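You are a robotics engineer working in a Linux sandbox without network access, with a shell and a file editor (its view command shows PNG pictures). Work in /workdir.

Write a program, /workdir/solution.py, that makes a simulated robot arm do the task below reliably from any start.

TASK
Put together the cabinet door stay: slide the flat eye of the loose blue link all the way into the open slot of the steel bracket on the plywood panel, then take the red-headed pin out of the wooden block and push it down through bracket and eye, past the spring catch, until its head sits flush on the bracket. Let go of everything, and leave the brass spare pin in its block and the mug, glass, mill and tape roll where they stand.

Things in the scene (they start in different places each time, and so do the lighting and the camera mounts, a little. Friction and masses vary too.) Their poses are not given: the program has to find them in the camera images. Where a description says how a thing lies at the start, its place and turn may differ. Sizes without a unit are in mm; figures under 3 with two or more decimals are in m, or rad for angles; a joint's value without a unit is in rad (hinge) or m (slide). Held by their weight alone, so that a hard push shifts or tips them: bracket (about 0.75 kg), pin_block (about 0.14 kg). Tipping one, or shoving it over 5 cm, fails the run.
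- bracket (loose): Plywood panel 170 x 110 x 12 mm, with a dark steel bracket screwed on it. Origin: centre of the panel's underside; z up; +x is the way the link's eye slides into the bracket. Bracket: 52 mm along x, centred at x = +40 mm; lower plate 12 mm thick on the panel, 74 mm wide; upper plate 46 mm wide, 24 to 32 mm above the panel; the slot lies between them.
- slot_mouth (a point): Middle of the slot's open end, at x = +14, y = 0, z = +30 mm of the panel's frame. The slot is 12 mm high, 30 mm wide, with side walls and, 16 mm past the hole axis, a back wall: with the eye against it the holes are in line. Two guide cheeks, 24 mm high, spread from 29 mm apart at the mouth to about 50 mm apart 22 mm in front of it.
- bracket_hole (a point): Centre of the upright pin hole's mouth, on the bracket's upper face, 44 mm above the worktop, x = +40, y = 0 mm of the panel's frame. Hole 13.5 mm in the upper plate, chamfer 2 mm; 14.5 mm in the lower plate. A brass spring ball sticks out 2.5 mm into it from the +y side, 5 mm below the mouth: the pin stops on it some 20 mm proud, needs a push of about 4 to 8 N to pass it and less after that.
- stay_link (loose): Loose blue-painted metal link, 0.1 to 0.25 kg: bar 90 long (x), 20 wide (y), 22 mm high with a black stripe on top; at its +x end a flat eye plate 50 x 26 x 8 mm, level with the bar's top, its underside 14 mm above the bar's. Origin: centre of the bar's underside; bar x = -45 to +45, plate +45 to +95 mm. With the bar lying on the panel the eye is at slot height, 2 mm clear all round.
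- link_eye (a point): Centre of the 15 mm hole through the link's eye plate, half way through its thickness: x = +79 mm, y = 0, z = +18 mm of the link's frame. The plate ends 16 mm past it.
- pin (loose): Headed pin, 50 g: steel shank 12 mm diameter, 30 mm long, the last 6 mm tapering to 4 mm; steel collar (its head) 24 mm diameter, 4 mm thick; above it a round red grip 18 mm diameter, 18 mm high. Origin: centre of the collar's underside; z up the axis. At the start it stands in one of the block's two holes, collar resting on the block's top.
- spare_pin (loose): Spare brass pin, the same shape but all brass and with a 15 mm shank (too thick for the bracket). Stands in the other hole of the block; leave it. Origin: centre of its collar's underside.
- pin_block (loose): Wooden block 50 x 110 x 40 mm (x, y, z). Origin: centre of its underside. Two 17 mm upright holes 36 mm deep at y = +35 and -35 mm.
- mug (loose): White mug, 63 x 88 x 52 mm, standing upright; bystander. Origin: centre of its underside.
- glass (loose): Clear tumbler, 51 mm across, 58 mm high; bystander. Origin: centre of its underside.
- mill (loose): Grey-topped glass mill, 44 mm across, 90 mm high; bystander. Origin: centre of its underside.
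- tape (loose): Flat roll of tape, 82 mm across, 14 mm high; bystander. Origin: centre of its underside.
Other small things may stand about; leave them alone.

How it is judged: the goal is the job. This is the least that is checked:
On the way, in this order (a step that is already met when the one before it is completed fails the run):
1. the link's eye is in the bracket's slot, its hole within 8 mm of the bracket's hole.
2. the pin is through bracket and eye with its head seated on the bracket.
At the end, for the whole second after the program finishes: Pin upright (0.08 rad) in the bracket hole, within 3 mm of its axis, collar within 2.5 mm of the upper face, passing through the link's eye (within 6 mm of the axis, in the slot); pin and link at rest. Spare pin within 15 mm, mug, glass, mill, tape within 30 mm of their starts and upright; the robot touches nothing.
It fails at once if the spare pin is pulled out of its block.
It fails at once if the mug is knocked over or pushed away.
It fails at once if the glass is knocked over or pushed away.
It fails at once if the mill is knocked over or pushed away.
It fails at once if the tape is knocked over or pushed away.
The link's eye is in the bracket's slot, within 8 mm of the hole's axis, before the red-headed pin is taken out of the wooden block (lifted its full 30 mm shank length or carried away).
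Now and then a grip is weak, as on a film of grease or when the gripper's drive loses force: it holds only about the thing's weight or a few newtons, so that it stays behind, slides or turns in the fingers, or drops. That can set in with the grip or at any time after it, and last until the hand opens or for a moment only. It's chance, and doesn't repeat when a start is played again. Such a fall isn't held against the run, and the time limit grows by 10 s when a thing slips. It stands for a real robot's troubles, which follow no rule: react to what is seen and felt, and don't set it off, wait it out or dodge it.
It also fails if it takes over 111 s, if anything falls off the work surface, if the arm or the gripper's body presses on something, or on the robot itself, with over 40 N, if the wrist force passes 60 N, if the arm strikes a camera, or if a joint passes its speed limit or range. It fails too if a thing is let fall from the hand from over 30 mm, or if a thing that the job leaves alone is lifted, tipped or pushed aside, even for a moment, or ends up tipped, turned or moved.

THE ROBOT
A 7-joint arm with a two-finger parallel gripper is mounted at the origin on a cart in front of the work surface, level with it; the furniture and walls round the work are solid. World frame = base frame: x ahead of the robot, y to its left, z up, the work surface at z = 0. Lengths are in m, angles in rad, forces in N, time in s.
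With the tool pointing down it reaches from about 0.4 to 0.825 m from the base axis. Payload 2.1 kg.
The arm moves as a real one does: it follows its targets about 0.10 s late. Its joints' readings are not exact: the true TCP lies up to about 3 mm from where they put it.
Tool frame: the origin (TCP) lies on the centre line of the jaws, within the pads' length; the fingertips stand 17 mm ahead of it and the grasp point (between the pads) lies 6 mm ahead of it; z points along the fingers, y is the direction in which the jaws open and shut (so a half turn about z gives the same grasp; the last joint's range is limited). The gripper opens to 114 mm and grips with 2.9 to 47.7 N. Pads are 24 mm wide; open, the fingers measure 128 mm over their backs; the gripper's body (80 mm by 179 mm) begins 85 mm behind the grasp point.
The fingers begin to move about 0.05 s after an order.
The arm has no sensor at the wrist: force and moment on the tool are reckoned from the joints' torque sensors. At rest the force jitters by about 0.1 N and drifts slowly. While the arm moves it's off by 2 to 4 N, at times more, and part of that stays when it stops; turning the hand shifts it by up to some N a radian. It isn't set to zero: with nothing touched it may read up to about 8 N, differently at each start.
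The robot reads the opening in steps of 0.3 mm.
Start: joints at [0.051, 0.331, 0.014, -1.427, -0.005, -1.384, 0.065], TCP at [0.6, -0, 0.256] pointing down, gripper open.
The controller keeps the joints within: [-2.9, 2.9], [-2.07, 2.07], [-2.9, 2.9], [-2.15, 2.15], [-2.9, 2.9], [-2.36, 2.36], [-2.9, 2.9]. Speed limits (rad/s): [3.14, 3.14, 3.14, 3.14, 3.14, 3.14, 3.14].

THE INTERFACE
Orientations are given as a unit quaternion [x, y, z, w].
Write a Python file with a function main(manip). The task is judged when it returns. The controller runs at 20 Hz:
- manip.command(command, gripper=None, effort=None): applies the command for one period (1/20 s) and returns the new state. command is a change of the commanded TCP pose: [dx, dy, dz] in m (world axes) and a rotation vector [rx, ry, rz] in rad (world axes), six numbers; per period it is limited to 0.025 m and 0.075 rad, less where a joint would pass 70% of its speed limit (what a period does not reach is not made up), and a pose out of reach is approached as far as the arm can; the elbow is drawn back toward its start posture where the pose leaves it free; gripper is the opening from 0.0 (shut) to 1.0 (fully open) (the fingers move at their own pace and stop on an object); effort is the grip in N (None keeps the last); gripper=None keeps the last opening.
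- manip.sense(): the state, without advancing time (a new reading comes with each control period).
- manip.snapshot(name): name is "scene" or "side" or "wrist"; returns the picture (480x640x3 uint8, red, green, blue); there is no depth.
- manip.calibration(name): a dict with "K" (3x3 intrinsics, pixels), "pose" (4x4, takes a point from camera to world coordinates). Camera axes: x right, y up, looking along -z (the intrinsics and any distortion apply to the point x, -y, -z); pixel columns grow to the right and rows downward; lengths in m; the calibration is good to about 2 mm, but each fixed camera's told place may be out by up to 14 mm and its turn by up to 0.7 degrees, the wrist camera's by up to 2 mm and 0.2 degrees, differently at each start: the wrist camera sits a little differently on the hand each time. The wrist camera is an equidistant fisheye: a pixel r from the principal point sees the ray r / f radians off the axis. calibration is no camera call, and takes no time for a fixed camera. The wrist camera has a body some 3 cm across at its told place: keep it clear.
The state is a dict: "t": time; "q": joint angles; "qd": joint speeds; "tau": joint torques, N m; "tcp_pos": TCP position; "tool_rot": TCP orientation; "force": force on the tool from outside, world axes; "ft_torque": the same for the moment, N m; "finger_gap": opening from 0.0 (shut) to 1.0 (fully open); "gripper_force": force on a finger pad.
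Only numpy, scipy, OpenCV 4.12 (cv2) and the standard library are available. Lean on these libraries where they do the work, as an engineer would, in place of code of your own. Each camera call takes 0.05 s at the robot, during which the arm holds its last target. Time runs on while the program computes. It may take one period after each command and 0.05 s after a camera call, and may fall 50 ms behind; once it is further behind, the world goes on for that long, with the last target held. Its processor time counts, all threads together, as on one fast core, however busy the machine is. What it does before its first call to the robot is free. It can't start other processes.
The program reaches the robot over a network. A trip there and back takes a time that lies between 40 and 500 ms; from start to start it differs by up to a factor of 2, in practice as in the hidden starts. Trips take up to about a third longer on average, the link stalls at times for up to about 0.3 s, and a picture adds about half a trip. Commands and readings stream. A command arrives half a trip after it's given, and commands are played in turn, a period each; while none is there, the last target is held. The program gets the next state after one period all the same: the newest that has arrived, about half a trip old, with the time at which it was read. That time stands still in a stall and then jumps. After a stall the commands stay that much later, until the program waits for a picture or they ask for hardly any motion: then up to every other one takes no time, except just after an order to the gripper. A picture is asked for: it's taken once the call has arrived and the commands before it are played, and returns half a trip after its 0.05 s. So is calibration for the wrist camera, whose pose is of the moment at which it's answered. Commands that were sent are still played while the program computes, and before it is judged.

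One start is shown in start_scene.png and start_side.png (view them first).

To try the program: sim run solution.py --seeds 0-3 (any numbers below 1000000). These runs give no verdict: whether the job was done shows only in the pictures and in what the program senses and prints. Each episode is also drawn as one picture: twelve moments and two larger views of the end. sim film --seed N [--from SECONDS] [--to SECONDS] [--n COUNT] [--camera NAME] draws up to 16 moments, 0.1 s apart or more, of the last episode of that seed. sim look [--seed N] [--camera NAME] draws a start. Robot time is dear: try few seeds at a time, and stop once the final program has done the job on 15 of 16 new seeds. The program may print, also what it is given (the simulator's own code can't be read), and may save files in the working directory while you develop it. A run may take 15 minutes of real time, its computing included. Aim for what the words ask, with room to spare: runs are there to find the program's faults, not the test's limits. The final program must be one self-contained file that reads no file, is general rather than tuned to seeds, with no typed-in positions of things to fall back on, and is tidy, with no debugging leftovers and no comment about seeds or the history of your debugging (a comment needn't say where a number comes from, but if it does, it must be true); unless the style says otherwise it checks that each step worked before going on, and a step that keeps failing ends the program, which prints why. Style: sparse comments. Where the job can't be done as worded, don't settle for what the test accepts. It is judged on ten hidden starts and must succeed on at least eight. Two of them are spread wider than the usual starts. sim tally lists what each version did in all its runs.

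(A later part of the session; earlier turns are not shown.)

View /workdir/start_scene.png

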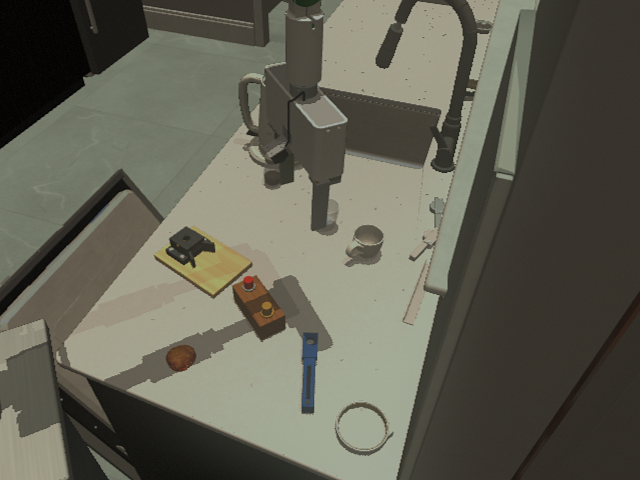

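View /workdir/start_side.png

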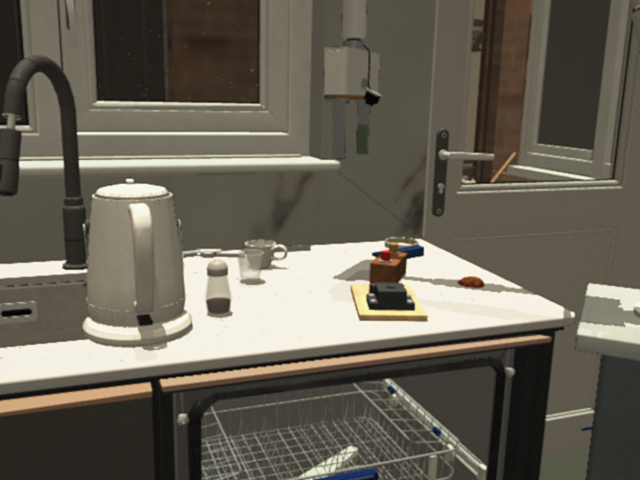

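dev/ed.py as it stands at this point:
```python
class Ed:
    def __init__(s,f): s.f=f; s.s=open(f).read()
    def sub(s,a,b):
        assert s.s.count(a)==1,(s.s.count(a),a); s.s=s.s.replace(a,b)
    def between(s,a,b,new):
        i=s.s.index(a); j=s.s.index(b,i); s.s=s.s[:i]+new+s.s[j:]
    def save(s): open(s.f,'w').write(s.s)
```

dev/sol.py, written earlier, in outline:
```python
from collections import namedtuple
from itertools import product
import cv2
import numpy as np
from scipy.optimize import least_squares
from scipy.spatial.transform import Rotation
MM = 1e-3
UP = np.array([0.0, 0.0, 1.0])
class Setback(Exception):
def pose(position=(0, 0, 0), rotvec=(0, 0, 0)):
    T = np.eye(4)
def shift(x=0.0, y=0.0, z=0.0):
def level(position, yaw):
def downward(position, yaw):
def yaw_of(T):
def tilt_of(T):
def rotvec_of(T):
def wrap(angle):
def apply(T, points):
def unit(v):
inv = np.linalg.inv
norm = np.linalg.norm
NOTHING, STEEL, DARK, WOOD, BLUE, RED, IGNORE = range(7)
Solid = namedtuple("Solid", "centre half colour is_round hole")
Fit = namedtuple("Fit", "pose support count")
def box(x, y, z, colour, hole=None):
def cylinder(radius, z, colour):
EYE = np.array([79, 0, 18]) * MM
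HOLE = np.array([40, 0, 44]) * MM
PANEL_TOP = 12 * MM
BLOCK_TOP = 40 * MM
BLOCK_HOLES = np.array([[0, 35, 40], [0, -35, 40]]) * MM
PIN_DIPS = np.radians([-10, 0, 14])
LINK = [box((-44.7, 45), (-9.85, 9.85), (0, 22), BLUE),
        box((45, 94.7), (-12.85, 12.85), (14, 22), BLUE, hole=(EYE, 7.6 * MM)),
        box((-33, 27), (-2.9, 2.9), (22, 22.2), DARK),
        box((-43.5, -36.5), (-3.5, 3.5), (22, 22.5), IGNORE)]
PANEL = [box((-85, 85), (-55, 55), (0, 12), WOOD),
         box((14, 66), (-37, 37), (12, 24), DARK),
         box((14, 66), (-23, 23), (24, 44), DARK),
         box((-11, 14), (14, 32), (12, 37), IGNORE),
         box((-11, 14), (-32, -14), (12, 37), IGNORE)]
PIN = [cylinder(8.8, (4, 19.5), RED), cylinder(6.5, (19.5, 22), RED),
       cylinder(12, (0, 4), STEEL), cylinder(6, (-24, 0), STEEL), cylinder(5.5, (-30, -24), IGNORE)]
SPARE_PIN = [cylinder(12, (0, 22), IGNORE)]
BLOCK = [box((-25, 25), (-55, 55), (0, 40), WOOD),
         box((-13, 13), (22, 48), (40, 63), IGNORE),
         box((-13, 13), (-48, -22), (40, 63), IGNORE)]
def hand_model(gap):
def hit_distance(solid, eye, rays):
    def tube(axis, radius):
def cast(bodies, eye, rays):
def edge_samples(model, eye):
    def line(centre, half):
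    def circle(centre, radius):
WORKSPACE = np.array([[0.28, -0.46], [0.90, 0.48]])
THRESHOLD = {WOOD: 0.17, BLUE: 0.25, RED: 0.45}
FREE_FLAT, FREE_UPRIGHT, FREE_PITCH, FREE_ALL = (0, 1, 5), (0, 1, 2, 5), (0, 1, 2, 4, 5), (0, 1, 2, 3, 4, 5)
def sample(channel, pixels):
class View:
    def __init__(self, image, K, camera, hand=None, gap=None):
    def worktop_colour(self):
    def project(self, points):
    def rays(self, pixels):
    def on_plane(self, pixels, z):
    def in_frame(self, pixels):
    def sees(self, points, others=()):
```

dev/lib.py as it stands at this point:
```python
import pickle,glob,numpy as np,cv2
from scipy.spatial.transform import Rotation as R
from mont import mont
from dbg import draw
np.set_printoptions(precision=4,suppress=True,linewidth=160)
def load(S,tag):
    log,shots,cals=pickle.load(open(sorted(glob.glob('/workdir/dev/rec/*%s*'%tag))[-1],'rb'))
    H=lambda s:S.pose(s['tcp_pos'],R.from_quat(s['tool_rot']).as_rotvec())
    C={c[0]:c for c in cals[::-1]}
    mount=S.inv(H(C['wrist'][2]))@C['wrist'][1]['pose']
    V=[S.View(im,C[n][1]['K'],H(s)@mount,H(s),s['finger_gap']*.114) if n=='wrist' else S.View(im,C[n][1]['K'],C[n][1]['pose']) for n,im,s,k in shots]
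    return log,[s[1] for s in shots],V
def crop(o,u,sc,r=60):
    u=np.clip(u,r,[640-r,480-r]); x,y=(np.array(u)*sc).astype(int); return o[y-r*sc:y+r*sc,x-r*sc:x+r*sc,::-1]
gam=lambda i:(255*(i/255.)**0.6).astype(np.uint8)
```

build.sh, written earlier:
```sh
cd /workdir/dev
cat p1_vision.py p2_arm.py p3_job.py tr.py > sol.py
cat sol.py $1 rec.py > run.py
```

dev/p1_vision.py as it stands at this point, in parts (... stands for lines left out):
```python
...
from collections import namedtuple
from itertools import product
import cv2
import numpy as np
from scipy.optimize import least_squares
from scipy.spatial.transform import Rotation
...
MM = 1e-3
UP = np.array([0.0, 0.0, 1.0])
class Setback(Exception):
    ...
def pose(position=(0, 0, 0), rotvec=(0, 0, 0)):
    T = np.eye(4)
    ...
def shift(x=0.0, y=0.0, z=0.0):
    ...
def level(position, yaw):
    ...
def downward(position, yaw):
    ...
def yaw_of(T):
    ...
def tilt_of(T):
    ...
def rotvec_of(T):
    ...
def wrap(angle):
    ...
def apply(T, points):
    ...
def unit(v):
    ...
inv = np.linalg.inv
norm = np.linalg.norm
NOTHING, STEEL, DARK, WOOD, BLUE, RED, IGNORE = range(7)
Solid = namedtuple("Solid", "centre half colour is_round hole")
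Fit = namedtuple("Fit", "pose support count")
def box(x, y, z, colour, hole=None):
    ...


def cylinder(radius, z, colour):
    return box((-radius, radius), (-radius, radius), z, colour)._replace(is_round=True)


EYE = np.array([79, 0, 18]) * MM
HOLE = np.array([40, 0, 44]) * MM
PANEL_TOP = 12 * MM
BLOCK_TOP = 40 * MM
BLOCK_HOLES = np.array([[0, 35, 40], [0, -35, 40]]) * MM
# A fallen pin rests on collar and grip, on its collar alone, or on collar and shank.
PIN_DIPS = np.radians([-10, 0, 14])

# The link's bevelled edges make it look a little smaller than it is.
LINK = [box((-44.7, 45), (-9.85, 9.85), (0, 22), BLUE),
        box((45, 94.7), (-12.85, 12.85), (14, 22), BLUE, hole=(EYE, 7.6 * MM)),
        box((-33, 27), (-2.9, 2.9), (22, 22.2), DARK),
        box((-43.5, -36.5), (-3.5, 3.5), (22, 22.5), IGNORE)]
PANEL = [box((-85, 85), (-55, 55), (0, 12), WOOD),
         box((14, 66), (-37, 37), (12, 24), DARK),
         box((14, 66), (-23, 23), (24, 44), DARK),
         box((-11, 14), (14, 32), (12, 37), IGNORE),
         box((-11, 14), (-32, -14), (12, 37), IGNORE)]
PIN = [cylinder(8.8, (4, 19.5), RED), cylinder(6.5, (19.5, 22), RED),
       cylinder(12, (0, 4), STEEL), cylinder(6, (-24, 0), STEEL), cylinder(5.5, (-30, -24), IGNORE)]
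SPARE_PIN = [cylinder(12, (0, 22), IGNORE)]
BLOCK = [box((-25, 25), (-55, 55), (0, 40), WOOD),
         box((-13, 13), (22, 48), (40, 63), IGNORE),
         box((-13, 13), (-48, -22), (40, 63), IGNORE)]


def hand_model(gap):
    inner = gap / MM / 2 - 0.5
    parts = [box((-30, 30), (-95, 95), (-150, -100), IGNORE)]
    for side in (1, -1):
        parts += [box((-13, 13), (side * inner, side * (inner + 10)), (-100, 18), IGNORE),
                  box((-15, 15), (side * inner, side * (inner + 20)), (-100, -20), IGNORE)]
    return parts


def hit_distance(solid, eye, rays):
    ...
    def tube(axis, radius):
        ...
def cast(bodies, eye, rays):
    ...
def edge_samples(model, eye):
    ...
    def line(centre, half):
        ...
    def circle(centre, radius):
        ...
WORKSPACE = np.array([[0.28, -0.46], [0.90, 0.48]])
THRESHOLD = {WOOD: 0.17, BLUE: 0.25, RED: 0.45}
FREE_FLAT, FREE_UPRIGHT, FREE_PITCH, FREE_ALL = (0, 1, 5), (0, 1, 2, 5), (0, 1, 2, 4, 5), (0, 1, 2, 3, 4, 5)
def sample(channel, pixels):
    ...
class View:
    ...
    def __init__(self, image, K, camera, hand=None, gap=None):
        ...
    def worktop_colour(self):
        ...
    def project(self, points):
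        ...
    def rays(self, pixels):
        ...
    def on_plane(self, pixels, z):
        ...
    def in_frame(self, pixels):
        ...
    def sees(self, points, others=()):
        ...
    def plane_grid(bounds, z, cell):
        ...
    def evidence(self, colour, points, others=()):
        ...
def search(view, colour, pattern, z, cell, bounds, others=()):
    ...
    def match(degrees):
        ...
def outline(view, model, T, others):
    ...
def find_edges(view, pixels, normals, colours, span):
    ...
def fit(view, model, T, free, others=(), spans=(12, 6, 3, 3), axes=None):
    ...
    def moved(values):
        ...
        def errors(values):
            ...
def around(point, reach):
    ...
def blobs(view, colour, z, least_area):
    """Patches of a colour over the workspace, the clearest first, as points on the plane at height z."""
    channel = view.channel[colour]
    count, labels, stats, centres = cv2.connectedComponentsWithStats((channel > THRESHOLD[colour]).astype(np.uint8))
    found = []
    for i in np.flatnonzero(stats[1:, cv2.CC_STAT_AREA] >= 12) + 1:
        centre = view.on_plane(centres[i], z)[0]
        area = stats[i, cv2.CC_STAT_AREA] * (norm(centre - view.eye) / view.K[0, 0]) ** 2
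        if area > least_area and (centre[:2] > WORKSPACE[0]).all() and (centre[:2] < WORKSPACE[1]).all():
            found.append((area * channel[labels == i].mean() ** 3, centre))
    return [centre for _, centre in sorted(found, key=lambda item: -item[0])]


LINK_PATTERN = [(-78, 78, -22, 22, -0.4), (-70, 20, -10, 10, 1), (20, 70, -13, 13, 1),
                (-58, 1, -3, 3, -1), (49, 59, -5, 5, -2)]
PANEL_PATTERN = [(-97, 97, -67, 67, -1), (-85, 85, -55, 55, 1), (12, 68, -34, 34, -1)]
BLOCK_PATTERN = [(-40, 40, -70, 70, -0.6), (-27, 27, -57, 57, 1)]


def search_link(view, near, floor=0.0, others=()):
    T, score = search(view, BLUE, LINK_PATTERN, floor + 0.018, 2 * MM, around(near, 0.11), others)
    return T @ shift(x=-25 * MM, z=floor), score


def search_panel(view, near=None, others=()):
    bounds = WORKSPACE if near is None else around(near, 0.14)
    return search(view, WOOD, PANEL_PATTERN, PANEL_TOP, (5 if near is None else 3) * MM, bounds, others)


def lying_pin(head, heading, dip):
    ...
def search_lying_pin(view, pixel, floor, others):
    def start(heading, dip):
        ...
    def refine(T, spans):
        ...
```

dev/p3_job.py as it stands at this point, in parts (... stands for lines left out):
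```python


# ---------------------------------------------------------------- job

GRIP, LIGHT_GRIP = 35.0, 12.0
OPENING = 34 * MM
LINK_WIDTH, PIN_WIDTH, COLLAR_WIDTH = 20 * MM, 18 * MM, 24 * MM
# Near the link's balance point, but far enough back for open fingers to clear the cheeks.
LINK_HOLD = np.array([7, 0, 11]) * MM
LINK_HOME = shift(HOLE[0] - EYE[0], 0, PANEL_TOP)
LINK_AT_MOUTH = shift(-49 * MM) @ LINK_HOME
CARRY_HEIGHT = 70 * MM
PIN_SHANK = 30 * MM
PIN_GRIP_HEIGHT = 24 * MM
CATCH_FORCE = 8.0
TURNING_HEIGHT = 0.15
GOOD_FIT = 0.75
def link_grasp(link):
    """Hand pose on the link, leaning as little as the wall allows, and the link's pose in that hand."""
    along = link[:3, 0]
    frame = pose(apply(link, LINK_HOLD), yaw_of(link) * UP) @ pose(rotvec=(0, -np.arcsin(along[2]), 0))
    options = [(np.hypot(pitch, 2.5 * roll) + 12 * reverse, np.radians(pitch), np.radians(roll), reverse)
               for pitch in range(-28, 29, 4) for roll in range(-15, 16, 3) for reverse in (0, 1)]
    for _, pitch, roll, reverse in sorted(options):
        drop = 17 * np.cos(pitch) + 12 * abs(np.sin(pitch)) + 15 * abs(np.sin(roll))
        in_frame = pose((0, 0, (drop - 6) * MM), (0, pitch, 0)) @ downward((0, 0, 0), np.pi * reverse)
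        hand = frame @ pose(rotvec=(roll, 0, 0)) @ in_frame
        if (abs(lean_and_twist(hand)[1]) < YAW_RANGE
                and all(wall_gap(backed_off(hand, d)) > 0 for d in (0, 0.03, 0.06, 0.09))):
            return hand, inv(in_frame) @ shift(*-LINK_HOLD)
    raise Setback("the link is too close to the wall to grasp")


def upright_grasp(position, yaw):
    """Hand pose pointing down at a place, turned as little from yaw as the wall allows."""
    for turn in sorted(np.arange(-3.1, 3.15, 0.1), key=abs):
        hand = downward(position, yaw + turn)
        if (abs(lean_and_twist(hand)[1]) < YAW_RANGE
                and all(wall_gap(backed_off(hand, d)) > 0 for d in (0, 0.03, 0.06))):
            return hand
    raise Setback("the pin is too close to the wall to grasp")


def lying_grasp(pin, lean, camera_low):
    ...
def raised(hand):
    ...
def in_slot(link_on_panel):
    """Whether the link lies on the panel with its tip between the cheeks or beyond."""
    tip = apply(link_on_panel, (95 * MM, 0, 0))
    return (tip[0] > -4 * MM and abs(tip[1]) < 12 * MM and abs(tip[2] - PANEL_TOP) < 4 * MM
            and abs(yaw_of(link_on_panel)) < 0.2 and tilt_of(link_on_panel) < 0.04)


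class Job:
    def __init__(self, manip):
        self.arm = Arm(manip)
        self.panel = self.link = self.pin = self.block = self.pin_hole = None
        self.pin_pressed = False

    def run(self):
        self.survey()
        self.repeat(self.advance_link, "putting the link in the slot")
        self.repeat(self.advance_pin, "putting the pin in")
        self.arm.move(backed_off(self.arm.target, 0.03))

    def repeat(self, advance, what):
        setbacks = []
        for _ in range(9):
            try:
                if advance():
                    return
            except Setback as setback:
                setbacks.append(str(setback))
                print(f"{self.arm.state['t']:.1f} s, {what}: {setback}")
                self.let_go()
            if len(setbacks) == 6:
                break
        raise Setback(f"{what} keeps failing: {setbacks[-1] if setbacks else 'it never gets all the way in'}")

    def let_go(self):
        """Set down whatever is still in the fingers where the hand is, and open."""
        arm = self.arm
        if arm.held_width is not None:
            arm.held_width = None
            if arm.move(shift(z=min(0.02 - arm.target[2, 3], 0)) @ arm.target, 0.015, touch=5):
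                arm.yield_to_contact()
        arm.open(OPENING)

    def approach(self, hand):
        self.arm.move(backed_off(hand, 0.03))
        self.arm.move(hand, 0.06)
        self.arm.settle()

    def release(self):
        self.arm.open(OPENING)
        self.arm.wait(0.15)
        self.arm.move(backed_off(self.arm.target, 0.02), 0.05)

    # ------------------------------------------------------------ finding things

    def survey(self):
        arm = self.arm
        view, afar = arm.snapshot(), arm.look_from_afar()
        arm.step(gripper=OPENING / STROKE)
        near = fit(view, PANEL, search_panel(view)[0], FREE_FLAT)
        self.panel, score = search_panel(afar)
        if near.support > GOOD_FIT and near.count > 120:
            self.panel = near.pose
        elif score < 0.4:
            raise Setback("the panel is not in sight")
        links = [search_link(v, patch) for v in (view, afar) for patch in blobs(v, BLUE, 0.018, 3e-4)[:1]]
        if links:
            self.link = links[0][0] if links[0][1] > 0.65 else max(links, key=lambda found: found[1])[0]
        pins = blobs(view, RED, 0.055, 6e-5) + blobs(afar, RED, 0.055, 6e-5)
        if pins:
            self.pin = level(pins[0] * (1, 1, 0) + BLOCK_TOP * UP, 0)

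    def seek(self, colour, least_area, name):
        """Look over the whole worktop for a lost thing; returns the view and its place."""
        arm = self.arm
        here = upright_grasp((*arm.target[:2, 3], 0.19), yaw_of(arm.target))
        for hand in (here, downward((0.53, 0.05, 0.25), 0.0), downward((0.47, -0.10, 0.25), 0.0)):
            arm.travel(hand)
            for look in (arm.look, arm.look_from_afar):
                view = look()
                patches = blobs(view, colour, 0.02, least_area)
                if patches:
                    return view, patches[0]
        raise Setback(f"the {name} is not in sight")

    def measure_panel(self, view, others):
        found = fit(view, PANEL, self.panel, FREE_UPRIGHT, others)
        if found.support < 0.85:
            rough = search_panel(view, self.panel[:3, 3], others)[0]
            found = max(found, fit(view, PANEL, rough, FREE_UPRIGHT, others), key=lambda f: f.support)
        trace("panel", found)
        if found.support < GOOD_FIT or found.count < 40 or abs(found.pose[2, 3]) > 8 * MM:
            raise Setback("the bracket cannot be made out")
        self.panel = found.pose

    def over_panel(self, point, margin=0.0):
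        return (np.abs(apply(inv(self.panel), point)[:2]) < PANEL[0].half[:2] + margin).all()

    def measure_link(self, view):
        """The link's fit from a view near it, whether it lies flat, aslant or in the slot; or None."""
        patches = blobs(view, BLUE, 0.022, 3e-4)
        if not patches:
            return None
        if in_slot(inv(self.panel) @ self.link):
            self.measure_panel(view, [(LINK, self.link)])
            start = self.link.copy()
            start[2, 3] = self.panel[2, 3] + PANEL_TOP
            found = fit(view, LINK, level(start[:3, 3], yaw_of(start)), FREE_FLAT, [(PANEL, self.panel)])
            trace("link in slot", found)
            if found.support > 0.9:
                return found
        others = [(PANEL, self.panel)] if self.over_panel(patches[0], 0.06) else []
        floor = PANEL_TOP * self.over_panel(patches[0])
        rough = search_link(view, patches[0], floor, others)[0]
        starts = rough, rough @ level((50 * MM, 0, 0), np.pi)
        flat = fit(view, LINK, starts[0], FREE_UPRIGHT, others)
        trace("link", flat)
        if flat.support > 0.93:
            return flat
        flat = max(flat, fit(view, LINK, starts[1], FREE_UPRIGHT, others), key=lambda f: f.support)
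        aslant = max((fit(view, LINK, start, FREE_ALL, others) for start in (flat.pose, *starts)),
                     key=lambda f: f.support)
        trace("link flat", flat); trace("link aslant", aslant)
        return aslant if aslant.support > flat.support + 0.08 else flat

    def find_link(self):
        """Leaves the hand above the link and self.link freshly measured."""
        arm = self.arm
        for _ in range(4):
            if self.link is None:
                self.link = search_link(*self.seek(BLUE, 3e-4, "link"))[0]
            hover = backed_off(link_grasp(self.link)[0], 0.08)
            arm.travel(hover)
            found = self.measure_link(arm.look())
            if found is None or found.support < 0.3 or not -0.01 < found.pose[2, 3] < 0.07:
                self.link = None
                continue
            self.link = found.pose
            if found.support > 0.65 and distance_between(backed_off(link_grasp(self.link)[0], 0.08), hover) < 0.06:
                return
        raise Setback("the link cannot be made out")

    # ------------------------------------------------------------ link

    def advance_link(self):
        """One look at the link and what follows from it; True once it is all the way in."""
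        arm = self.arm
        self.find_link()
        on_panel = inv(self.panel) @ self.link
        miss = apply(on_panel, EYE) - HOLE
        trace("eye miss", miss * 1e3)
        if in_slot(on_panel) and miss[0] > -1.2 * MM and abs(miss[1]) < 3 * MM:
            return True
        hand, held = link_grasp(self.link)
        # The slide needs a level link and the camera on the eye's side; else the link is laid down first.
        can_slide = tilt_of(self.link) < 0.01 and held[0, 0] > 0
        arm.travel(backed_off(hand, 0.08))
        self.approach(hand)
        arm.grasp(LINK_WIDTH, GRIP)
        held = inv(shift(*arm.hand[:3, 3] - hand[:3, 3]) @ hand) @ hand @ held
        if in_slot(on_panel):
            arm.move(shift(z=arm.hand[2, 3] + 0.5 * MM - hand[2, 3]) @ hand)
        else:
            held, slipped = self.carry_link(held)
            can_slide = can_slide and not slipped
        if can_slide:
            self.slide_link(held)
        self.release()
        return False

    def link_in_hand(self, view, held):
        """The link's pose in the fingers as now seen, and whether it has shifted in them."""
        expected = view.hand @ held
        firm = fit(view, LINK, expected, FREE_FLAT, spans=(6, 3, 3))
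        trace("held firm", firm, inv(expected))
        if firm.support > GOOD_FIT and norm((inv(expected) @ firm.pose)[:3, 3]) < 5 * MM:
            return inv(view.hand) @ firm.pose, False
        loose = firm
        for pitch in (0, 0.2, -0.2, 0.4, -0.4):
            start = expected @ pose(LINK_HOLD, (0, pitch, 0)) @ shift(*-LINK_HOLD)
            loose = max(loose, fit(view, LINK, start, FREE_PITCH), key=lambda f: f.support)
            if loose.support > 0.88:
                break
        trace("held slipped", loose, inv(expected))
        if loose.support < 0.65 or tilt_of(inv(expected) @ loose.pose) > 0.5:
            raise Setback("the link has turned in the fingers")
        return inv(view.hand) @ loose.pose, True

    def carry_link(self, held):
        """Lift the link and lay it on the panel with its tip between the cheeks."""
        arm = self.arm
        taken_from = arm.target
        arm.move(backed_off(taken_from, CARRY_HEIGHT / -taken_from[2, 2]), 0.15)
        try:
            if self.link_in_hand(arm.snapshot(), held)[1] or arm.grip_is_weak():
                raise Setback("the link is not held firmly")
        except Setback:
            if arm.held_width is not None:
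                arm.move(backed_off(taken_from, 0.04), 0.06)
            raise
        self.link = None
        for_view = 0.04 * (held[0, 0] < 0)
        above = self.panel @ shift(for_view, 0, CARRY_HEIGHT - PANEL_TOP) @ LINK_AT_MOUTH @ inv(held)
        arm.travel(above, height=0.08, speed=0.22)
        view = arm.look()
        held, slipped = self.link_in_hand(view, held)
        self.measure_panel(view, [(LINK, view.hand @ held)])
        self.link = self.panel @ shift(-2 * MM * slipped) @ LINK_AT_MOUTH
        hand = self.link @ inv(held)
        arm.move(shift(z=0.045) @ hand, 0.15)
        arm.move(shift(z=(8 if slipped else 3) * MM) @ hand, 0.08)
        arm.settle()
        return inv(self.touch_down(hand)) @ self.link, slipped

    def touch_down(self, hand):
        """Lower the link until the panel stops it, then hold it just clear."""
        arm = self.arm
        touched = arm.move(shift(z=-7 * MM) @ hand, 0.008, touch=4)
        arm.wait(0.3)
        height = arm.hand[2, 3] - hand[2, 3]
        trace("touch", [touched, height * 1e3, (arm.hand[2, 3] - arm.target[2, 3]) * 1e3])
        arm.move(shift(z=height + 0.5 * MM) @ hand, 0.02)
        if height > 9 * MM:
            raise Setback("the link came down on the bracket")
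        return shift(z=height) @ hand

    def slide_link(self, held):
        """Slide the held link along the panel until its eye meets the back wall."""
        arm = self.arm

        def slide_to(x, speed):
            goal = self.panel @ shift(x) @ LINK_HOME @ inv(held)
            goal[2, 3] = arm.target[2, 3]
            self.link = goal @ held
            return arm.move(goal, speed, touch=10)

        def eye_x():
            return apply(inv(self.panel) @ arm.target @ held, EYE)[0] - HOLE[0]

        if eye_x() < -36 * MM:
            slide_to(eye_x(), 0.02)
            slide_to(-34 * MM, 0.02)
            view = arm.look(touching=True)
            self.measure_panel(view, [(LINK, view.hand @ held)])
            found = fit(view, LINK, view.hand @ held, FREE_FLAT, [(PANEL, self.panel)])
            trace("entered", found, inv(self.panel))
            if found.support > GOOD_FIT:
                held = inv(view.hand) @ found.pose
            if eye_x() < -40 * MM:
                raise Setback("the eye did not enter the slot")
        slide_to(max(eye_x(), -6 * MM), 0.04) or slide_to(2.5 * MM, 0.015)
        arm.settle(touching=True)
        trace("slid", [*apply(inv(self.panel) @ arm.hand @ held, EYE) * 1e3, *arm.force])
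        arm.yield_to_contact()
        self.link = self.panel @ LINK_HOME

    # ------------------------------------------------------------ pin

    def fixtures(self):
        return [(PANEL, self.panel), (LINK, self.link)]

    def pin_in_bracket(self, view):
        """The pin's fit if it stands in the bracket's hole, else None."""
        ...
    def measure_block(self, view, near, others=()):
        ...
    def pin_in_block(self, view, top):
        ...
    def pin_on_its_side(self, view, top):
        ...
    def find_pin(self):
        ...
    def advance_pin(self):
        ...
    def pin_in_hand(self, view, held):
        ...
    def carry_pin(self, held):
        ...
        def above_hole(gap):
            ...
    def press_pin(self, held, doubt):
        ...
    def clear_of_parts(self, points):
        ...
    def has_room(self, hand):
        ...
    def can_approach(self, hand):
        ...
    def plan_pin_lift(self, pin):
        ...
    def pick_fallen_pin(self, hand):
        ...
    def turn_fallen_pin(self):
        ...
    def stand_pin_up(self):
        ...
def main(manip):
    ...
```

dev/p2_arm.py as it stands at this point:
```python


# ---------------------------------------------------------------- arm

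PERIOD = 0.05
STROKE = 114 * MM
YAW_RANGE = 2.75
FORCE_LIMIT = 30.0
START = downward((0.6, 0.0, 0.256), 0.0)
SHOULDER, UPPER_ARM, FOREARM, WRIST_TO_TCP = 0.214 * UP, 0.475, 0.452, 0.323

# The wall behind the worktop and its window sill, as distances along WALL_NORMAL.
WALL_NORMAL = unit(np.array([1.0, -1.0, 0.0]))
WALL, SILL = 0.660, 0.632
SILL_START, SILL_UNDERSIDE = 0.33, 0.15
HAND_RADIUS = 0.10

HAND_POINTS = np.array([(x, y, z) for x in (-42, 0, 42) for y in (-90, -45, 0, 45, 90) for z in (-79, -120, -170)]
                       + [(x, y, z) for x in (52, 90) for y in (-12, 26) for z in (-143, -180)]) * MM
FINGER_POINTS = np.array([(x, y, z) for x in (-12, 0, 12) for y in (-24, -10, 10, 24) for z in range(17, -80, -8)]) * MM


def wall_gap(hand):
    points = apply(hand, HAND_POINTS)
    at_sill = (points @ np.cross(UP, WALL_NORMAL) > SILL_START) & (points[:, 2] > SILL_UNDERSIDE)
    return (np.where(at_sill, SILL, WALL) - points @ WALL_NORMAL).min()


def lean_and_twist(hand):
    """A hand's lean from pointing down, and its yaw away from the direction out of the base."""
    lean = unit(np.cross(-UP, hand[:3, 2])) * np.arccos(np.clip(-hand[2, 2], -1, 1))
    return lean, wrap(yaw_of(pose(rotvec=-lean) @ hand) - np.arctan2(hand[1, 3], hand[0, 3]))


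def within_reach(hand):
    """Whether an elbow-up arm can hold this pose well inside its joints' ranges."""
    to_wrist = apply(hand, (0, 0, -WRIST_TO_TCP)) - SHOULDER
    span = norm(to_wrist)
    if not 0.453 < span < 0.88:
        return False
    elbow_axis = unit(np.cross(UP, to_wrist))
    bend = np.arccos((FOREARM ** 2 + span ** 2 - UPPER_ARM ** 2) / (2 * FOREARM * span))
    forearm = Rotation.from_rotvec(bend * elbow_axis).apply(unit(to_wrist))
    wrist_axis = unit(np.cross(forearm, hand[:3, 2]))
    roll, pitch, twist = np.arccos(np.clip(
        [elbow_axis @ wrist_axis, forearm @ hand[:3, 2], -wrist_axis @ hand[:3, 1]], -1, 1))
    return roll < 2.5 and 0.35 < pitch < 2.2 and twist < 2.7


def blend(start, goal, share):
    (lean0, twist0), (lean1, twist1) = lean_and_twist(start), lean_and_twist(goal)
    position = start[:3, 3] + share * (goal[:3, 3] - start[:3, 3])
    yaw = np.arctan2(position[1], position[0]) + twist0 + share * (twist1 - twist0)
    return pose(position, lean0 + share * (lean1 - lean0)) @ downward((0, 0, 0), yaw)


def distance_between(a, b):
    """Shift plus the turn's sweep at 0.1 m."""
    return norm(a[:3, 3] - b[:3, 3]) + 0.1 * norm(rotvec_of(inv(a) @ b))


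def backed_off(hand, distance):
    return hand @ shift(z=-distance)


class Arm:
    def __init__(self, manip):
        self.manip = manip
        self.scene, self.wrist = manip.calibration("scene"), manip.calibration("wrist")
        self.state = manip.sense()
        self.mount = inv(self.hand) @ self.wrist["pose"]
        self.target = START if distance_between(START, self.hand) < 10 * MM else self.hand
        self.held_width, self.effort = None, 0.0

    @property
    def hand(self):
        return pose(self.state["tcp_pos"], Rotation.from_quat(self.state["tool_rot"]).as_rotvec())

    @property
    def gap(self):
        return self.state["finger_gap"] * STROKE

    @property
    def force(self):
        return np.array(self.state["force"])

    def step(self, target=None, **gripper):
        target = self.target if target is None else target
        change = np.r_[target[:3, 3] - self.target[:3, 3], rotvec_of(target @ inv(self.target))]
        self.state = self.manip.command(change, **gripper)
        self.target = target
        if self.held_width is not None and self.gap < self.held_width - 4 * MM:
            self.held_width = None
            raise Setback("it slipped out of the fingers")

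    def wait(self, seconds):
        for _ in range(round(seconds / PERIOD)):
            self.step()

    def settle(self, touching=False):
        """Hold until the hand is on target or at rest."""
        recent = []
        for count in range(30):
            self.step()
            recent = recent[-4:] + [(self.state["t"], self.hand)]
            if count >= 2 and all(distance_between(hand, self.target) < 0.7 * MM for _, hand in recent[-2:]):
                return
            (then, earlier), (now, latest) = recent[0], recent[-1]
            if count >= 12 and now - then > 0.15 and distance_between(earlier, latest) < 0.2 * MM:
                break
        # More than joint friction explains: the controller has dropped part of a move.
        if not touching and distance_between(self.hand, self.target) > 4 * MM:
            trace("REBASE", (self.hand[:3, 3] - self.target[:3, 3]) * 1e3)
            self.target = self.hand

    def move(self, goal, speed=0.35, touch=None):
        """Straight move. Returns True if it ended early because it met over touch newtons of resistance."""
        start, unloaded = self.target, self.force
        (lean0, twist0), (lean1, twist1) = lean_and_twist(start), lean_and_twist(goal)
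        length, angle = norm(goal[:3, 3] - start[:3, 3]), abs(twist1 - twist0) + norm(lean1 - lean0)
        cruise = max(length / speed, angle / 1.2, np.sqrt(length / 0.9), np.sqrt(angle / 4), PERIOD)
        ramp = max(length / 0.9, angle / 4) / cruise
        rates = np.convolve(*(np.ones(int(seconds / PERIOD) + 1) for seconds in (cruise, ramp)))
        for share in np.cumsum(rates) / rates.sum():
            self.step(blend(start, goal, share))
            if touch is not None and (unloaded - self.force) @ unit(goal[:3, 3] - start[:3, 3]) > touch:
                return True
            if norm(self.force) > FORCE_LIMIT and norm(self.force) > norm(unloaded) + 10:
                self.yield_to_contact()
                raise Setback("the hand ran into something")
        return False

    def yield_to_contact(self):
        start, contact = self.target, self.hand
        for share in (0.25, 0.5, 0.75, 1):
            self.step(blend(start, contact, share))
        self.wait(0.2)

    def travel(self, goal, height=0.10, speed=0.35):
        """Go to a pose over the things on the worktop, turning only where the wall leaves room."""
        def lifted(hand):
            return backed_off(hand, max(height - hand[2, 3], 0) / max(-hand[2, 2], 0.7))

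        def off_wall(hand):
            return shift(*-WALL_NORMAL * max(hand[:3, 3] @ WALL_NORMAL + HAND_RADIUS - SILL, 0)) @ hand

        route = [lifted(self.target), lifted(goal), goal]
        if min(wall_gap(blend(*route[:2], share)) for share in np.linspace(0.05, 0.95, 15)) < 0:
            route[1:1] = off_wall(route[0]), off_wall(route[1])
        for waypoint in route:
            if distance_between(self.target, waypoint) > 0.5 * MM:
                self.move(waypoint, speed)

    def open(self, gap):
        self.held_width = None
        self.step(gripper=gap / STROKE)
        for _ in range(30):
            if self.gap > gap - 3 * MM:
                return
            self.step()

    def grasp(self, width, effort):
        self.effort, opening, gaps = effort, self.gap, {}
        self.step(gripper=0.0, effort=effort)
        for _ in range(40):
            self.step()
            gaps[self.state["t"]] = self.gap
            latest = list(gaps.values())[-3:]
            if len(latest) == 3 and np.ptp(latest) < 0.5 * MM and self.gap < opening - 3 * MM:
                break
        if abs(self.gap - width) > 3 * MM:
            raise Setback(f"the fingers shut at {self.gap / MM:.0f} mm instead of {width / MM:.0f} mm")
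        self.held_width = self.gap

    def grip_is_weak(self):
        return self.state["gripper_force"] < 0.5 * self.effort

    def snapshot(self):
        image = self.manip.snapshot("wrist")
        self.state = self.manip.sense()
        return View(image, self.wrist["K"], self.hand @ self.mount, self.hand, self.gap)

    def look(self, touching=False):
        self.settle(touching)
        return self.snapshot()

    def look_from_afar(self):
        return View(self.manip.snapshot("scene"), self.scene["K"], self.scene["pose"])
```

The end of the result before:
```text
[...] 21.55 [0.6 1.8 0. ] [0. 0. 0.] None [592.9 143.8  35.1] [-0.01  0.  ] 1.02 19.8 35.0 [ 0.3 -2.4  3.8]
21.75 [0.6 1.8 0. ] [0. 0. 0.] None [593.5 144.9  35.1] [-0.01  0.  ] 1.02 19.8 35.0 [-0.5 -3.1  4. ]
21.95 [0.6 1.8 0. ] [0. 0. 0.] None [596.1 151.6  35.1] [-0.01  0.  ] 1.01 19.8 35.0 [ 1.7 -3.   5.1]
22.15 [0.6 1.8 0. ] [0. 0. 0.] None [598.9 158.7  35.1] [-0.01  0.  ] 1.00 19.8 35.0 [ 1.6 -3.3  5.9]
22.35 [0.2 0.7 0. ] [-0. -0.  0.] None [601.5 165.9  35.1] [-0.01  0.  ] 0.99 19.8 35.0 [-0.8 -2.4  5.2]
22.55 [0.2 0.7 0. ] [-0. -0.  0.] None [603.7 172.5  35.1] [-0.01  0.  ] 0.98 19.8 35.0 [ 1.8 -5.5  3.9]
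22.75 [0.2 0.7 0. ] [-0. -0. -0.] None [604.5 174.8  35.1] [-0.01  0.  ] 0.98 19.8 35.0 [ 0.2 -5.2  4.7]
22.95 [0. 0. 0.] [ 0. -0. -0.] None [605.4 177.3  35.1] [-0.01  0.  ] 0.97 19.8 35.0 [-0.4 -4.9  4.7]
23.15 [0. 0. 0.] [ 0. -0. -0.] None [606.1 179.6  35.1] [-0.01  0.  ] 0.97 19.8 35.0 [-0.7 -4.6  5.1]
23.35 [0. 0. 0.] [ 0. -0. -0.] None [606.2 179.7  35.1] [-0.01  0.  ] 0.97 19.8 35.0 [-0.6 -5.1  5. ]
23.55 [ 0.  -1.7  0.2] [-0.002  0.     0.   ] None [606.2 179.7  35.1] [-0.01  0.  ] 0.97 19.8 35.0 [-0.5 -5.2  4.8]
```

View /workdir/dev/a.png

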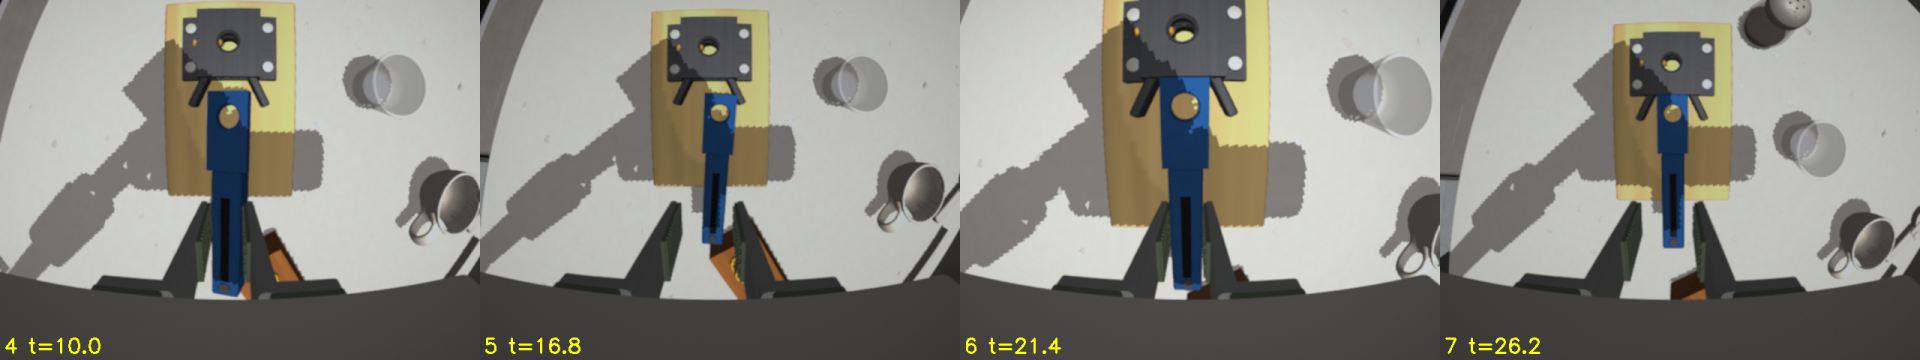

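```bash
cd /workdir/dev; python3 - <<'E'
from ed import Ed
e=Ed('p1_vision.py')
e.between("LINK_PATTERN =","PANEL_PATTERN",'''# Keyed by the quarter turns the link has rolled about its length: upright, on either side, on its back.
LINK_PATTERNS = {0: [(-70, 20, -10, 10, 1), (20, 70, -13, 13, 1), (49, 59, -5, 5, -2), (-58, 1, -3, 3, -1)],
                 1: [(-70, 20, -11, 11, 1), (20, 70, -11, -3, 1)],
                 -1: [(-70, 20, -11, 11, 1), (20, 70, 3, 11, 1)],
                 2: [(-70, 20, -10, 10, 1), (20, 70, -13, 13, 1), (49, 59, -5, 5, -2)]}
''')
e.between("def search_link(","def search_panel",'''def search_link(view, near, floor=0.0, others=(), quarters=0):
    pattern = [(-78, 78, -22, 22, -0.4), *LINK_PATTERNS[quarters]]
    T, score = search(view, BLUE, pattern, floor + 0.018, 2 * MM, around(near, 0.11), others)
    return T @ shift(LINK_HOLD[0] - 25 * MM, 0, floor + LINK_HOLD[2]) @ rolled(quarters), score


''')
e.sub("HOLE = np.array([40, 0, 44]) * MM\n","# Near the link's balance point, but far enough back for open fingers to clear the cheeks.\nLINK_HOLD = np.array([7, 0, 11]) * MM\nHOLE = np.array([40, 0, 44]) * MM\n")
e.sub("def hand_model(gap):",'''def rolled(quarters):
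    """The link's pose about its holding point after rolling by quarter turns."""
    return pose(rotvec=(quarters * np.pi / 2, 0, 0)) @ shift(*-LINK_HOLD)


def quarters_of(link):
    quarters = round(np.arctan2(link[2, 1], link[2, 2]) / (np.pi / 2))
    return 2 if quarters == -2 else quarters


def hand_model(gap):''')
e.save()

e=Ed('p2_arm.py')
e.sub("abs(twist1 - twist0) + norm(lean1 - lean0)","abs(twist1 - twist0) + 1.5 * norm(lean1 - lean0)")
e.save()

e=Ed('p3_job.py')
e.sub("# Near the link's balance point, but far enough back for open fingers to clear the cheeks.\nLINK_HOLD = np.array([7, 0, 11]) * MM\n","")
e.sub("LINK_WIDTH, PIN_WIDTH, COLLAR_WIDTH = 20 * MM","LINK_WIDTH, PIN_WIDTH, COLLAR_WIDTH = 20.5 * MM")
e.sub("LINK_AT_MOUTH = shift(-49 * MM)","LINK_AT_MOUTH = shift(-48 * MM)")
e.sub("return hand, inv(in_frame) @ shift(*-LINK_HOLD)","return hand, inv(in_frame) @ rolled(quarters_of(link))")
e.sub("def upright_grasp(",'''def rolling_places(quarters):
    """Poses across the panel that leave a tumbled link room to roll over, each with the way it rolls."""
    rearward, forward = (-38 * MM, -1), (-70 * MM, 1)
    options = ((rearward, 1), (rearward, -1)) if quarters == 2 else ((rearward, quarters), (forward, -quarters))
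    return [(level((x, 0, PANEL_TOP + LINK_HOLD[2]), turn * np.pi / 2) @ rolled(quarters), way)
            for (x, way), turn in options]


def upright_grasp(''')
e.between("        others = [(PANEL, self.panel)] if self.over_panel","    def link_in_hand",'''        others = []
        if self.over_panel(patches[0], 0.08):
            others = [(PANEL, self.panel)]
        floor = PANEL_TOP * self.over_panel(patches[0])
        rough = search_link(view, patches[0], floor, others)[0]
        flat = fit(view, LINK, rough, FREE_UPRIGHT, others)
        trace("link", flat)
        if flat.support > 0.93:
            return flat
        reverse = rough @ level((50 * MM, 0, 0), np.pi)
        flat = max(flat, fit(view, LINK, reverse, FREE_UPRIGHT, others), key=lambda f: f.support)
        starts = [flat.pose, rough, reverse] + [search_link(view, patches[0], floor, others, q)[0] for q in (1, -1, 2)]
        fits = [fit(view, LINK, start, FREE_ALL, others, (12, 8, 5, 3, 3)) for start in starts]
        # Seen from above, a link on its back differs little from an upright one.
        loose = max(fits, key=lambda f: f.support - 0.1 * (quarters_of(f.pose) == 2))
        trace("link flat", flat); trace("link loose", loose); trace("supports", [quarters_of(loose.pose)] + [f.support for f in fits])
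        return loose if loose.support > flat.support + 0.08 else flat

    def find_link(self):
        """Leaves the hand above the link and self.link freshly measured."""
        arm = self.arm
        for _ in range(4):
            if self.link is None:
                self.link = search_link(*self.seek(BLUE, 3e-4, "link"))[0]
            hover = backed_off(link_grasp(self.link)[0], 0.08)
            arm.travel(hover)
            found = self.measure_link(arm.look())
            if found is None or not -0.01 < apply(found.pose, LINK_HOLD)[2] < 0.08:
                self.link = None
            elif found.support < 0.65:
                self.link = level(apply(found.pose, LINK_HOLD) * (1, 1, 0), yaw_of(found.pose)) @ shift(-LINK_HOLD[0])
            else:
                self.link = found.pose
                if distance_between(backed_off(link_grasp(self.link)[0], 0.08), hover) < 0.06:
                    return
        raise Setback("the link cannot be made out")

    # ------------------------------------------------------------ link

    def advance_link(self):
        """One look at the link and what follows from it; True once it is all the way in."""
        arm = self.arm
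        self.find_link()
        if quarters_of(self.link):
            self.right_link()
            return False
        on_panel = inv(self.panel) @ self.link
        miss = apply(on_panel, EYE) - HOLE
        trace("eye miss", miss * 1e3)
        if in_slot(on_panel) and miss[0] > -1.2 * MM and abs(miss[1]) < 3 * MM:
            return True
        hand, held = link_grasp(self.link)
        # The slide needs a level link and the camera on the eye's side; else the link is laid down first.
        can_slide = tilt_of(self.link) < 0.01 and held[0, 0] > 0
        held = self.take_link(hand, held)
        if in_slot(on_panel):
            arm.move(shift(z=arm.hand[2, 3] + 0.5 * MM - hand[2, 3]) @ hand)
        else:
            held, slipped = self.carry_link(held, LINK_AT_MOUTH)
            can_slide = can_slide and not slipped
        if can_slide:
            self.slide_link(held)
        self.release()
        return False

    def take_link(self, hand, held):
        arm = self.arm
        arm.travel(backed_off(hand, 0.08))
        self.approach(hand)
        arm.grasp(LINK_WIDTH, GRIP)
        return inv(shift(*arm.hand[:3, 3] - hand[:3, 3]) @ hand) @ hand @ held

''')
e.between("    def link_in_hand","    def touch_down",'''    def link_in_hand(self, view, held):
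        """The link's pose in the fingers as now seen, and whether it has shifted in them."""
        expected = view.hand @ held
        frame = expected @ inv(rolled(quarters_of(expected)))
        firm = fit(view, LINK, expected, FREE_FLAT, spans=(6, 3, 3), axes=frame[:3, :3])
        trace("held firm", firm, inv(expected))
        if firm.support > GOOD_FIT and norm((inv(expected) @ firm.pose)[:3, 3]) < 5 * MM:
            return inv(view.hand) @ firm.pose, False
        loose = firm
        for pitch in (0, 0.2, -0.2, 0.4, -0.4):
            start = frame @ pose(rotvec=(0, pitch, 0)) @ inv(frame) @ expected
            loose = max(loose, fit(view, LINK, start, FREE_PITCH, axes=frame[:3, :3]), key=lambda f: f.support)
            if loose.support > 0.88:
                break
        trace("held slipped", loose, inv(expected))
        if loose.support < 0.65 or norm(rotvec_of(inv(expected) @ loose.pose)) > 0.5:
            raise Setback("the link has turned in the fingers")
        return inv(view.hand) @ loose.pose, True

    def carry_link(self, held, place):
        """Lift the link and lay it at a place on the panel."""
        arm = self.arm
        taken_from = arm.target
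        arm.move(backed_off(taken_from, CARRY_HEIGHT / -taken_from[2, 2]), 0.15)
        try:
            if self.link_in_hand(arm.snapshot(), held)[1] or arm.grip_is_weak():
                raise Setback("the link is not held firmly")
        except Setback:
            if arm.held_width is not None:
                arm.move(backed_off(taken_from, 0.04), 0.06)
            raise
        self.link = None
        hand = place @ inv(held)
        into_view = 0.04 * (hand[0, 0] < -0.5)
        arm.travel(self.panel @ shift(into_view, 0, CARRY_HEIGHT - PANEL_TOP) @ hand, height=0.08, speed=0.2)
        view = arm.look()
        held, slipped = self.link_in_hand(view, held)
        self.measure_panel(view, [(LINK, view.hand @ held)])
        self.link = self.panel @ place
        hand = self.link @ inv(held)
        arm.move(shift(z=0.045) @ hand, 0.15)
        arm.move(shift(z=(8 if slipped else 4) * MM) @ hand, 0.08)
        arm.settle()
        return inv(self.touch_down(hand)) @ self.link, slipped

''')
e.between("        if eye_x() < -36 * MM:","        slide_to(max(","""        if eye_x() < -36 * MM:
            slide_to(eye_x(), 0.02)
            slide_to(-32 * MM, 0.02)
            view = arm.look(touching=True)
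            self.measure_panel(view, [(LINK, view.hand @ held)])
            found = fit(view, LINK, view.hand @ held, FREE_FLAT, [(PANEL, self.panel)])
            trace("entered", found, inv(self.panel))
            self.link = found.pose
            if found.support < GOOD_FIT or apply(inv(self.panel) @ found.pose, EYE)[0] - HOLE[0] < -39 * MM:
                arm.move(shift(*-8 * MM * self.panel[:3, 0]) @ arm.target, 0.03)
                raise Setback("the eye did not enter the slot")
            held = inv(view.hand) @ found.pose
""")
e.sub('''    # ------------------------------------------------------------ pin
''','''    def right_link(self):
        """Bring a tumbled link onto the panel or, once it is there, roll it a quarter turn."""
        places = rolling_places(quarters_of(self.link))
        for place, way in places:
            if distance_between(inv(self.panel) @ self.link, place) < 0.045:
                return self.roll_link(way * self.panel[:3, 0])
        hand, held = link_grasp(self.link)
        for place, _ in places:
            if abs(lean_and_twist(self.panel @ place @ inv(held))[1]) < YAW_RANGE:
                self.carry_link(self.take_link(hand, held), place)
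                return self.release()
        raise Setback("the tumbled link cannot be turned over")

    def roll_link(self, way):
        """Press on the link's top edge with the fingertips and draw it over in an arc."""
        arm = self.arm
        across = unit(np.cross(UP, self.link[:3, 0]))
        across *= np.sign(across @ way)
        centre = apply(self.link, LINK_HOLD)
        radius = 21 * MM
        tips = (*(centre + 19 * MM * across)[:2], self.panel[2, 3] + PANEL_TOP + radius + 17 * MM)
        hand = min((downward(tips, np.arctan2(side[1], side[0])) for side in (across, -across)),
                   key=lambda T: abs(lean_and_twist(T)[1]))
        arm.step(gripper=0.02 / STROKE)
        arm.travel(backed_off(hand, 0.04))
        self.approach(backed_off(hand, 6 * MM))
        arm.move(shift(z=-7 * MM) @ hand, 0.006, touch=3)
        arm.wait(0.3)
        trace("roll touch", (arm.hand[:3, 3] - hand[:3, 3]) * 1e3)
        hand[2, 3] = min(arm.hand[2, 3] - 1 * MM, hand[2, 3] + 2 * MM)
        for angle in np.linspace(0, 1.2, 36):
            arm.step(shift(*radius * (np.sin(angle) * across + (np.cos(angle) - 1) * UP)) @ hand)
        arm.move(shift(*0.012 * across) @ arm.target, 0.02)
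        self.link = level(centre * (1, 1, 0) + radius * across + PANEL_TOP * UP, yaw_of(self.link))
        arm.move(backed_off(arm.target, 0.04), 0.08)
        arm.open(OPENING)

    # ------------------------------------------------------------ pin
''')
e.sub("    for _ in range(9):","    for _ in range(10):")
e.save()
E
sed -i 's/speed==0.22/speed==0.2/; s#)/0.22,#)/0.2,#; s/    if speed==0.25 and .*//' hook_link.py; sh build.sh hook_link.py
cat > t12.py <<'E'
import sol as S,time
from lib import *
out=[]
for tag,ii,P in (('100138',(5,6,8),(.602,.23,1.447)),('100143',(5,6,8),(.635,.198,1.788)),('100228',(5,6,9),(.47,.215,1.29))):
    log,I,V=load(S,tag); j=S.Job.__new__(S.Job); j.panel=S.level((*P[:2],0),P[2]); j.link=np.eye(4)
    for i in ii:
        t=time.process_time(); f=j.measure_link(V[i]); print('    time',round(time.process_time()-t,2))
        out.append(draw(S,V[i],gam(I[i]),[(S.LINK,f.pose,())],1)[...,::-1])
cv2.imwrite('a.png',mont(out,3))
E
OMP_NUM_THREADS=1 python3 t12.py | grep -e loose -e supports -e time
```

```text
    link loose [553.7  59.4  11.3] [1.474 0.6   0.73 ] 1.00 230
    supports [1.   0.43 0.42 0.44 1.   0.61 0.66]
    time 0.47
    link loose [555.   61.    8.8] [1.472 0.616 0.71 ] 1.00 242
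    supports [1.   0.34 0.44 0.37 1.   0.67 0.71]
    time 0.44
    link loose [554.7  60.7   8.9] [1.467 0.613 0.714] 0.99 242
    supports [1.   0.42 0.44 0.35 0.99 0.47 0.68]
    time 0.45
    link loose [591.9   5.7   7.9] [-1.054 -1.366  1.398] 0.98 196
    supports [-1.    0.38  0.38  0.33  0.31  0.98  0.64]
    time 0.56
    link loose [590.5  12.7   9.2] [-1.027 -1.394  1.357] 0.95 208
    supports [-1.    0.44  0.44  0.41  0.66  0.95  0.55]
    time 0.48
    link loose [590.5  12.5  11.1] [-1.069 -1.384  1.385] 0.96 370
    supports [-1.    0.42  0.36  0.32  0.65  0.96  0.59]
    time 0.48
    link loose [487.6 122.2  16.5] [1.325 1.122 1.34 ] 0.99 153
    supports [1.   0.3  0.44 0.4  0.99 0.66 0.79]
    time 0.55
    link loose [508.9 122.9  17. ] [-1.091 -1.281  1.1  ] 0.90 126
    supports [-1.    0.47  0.4   0.48  0.35  0.9   0.86]
    time 0.56
    link loose [498.3 107.9  37.7] [ 2.136  2.163 -0.18 ] 0.89 130
    supports [2.   0.42 0.4  0.56 0.65 0.67 0.89]
    time 0.54
```

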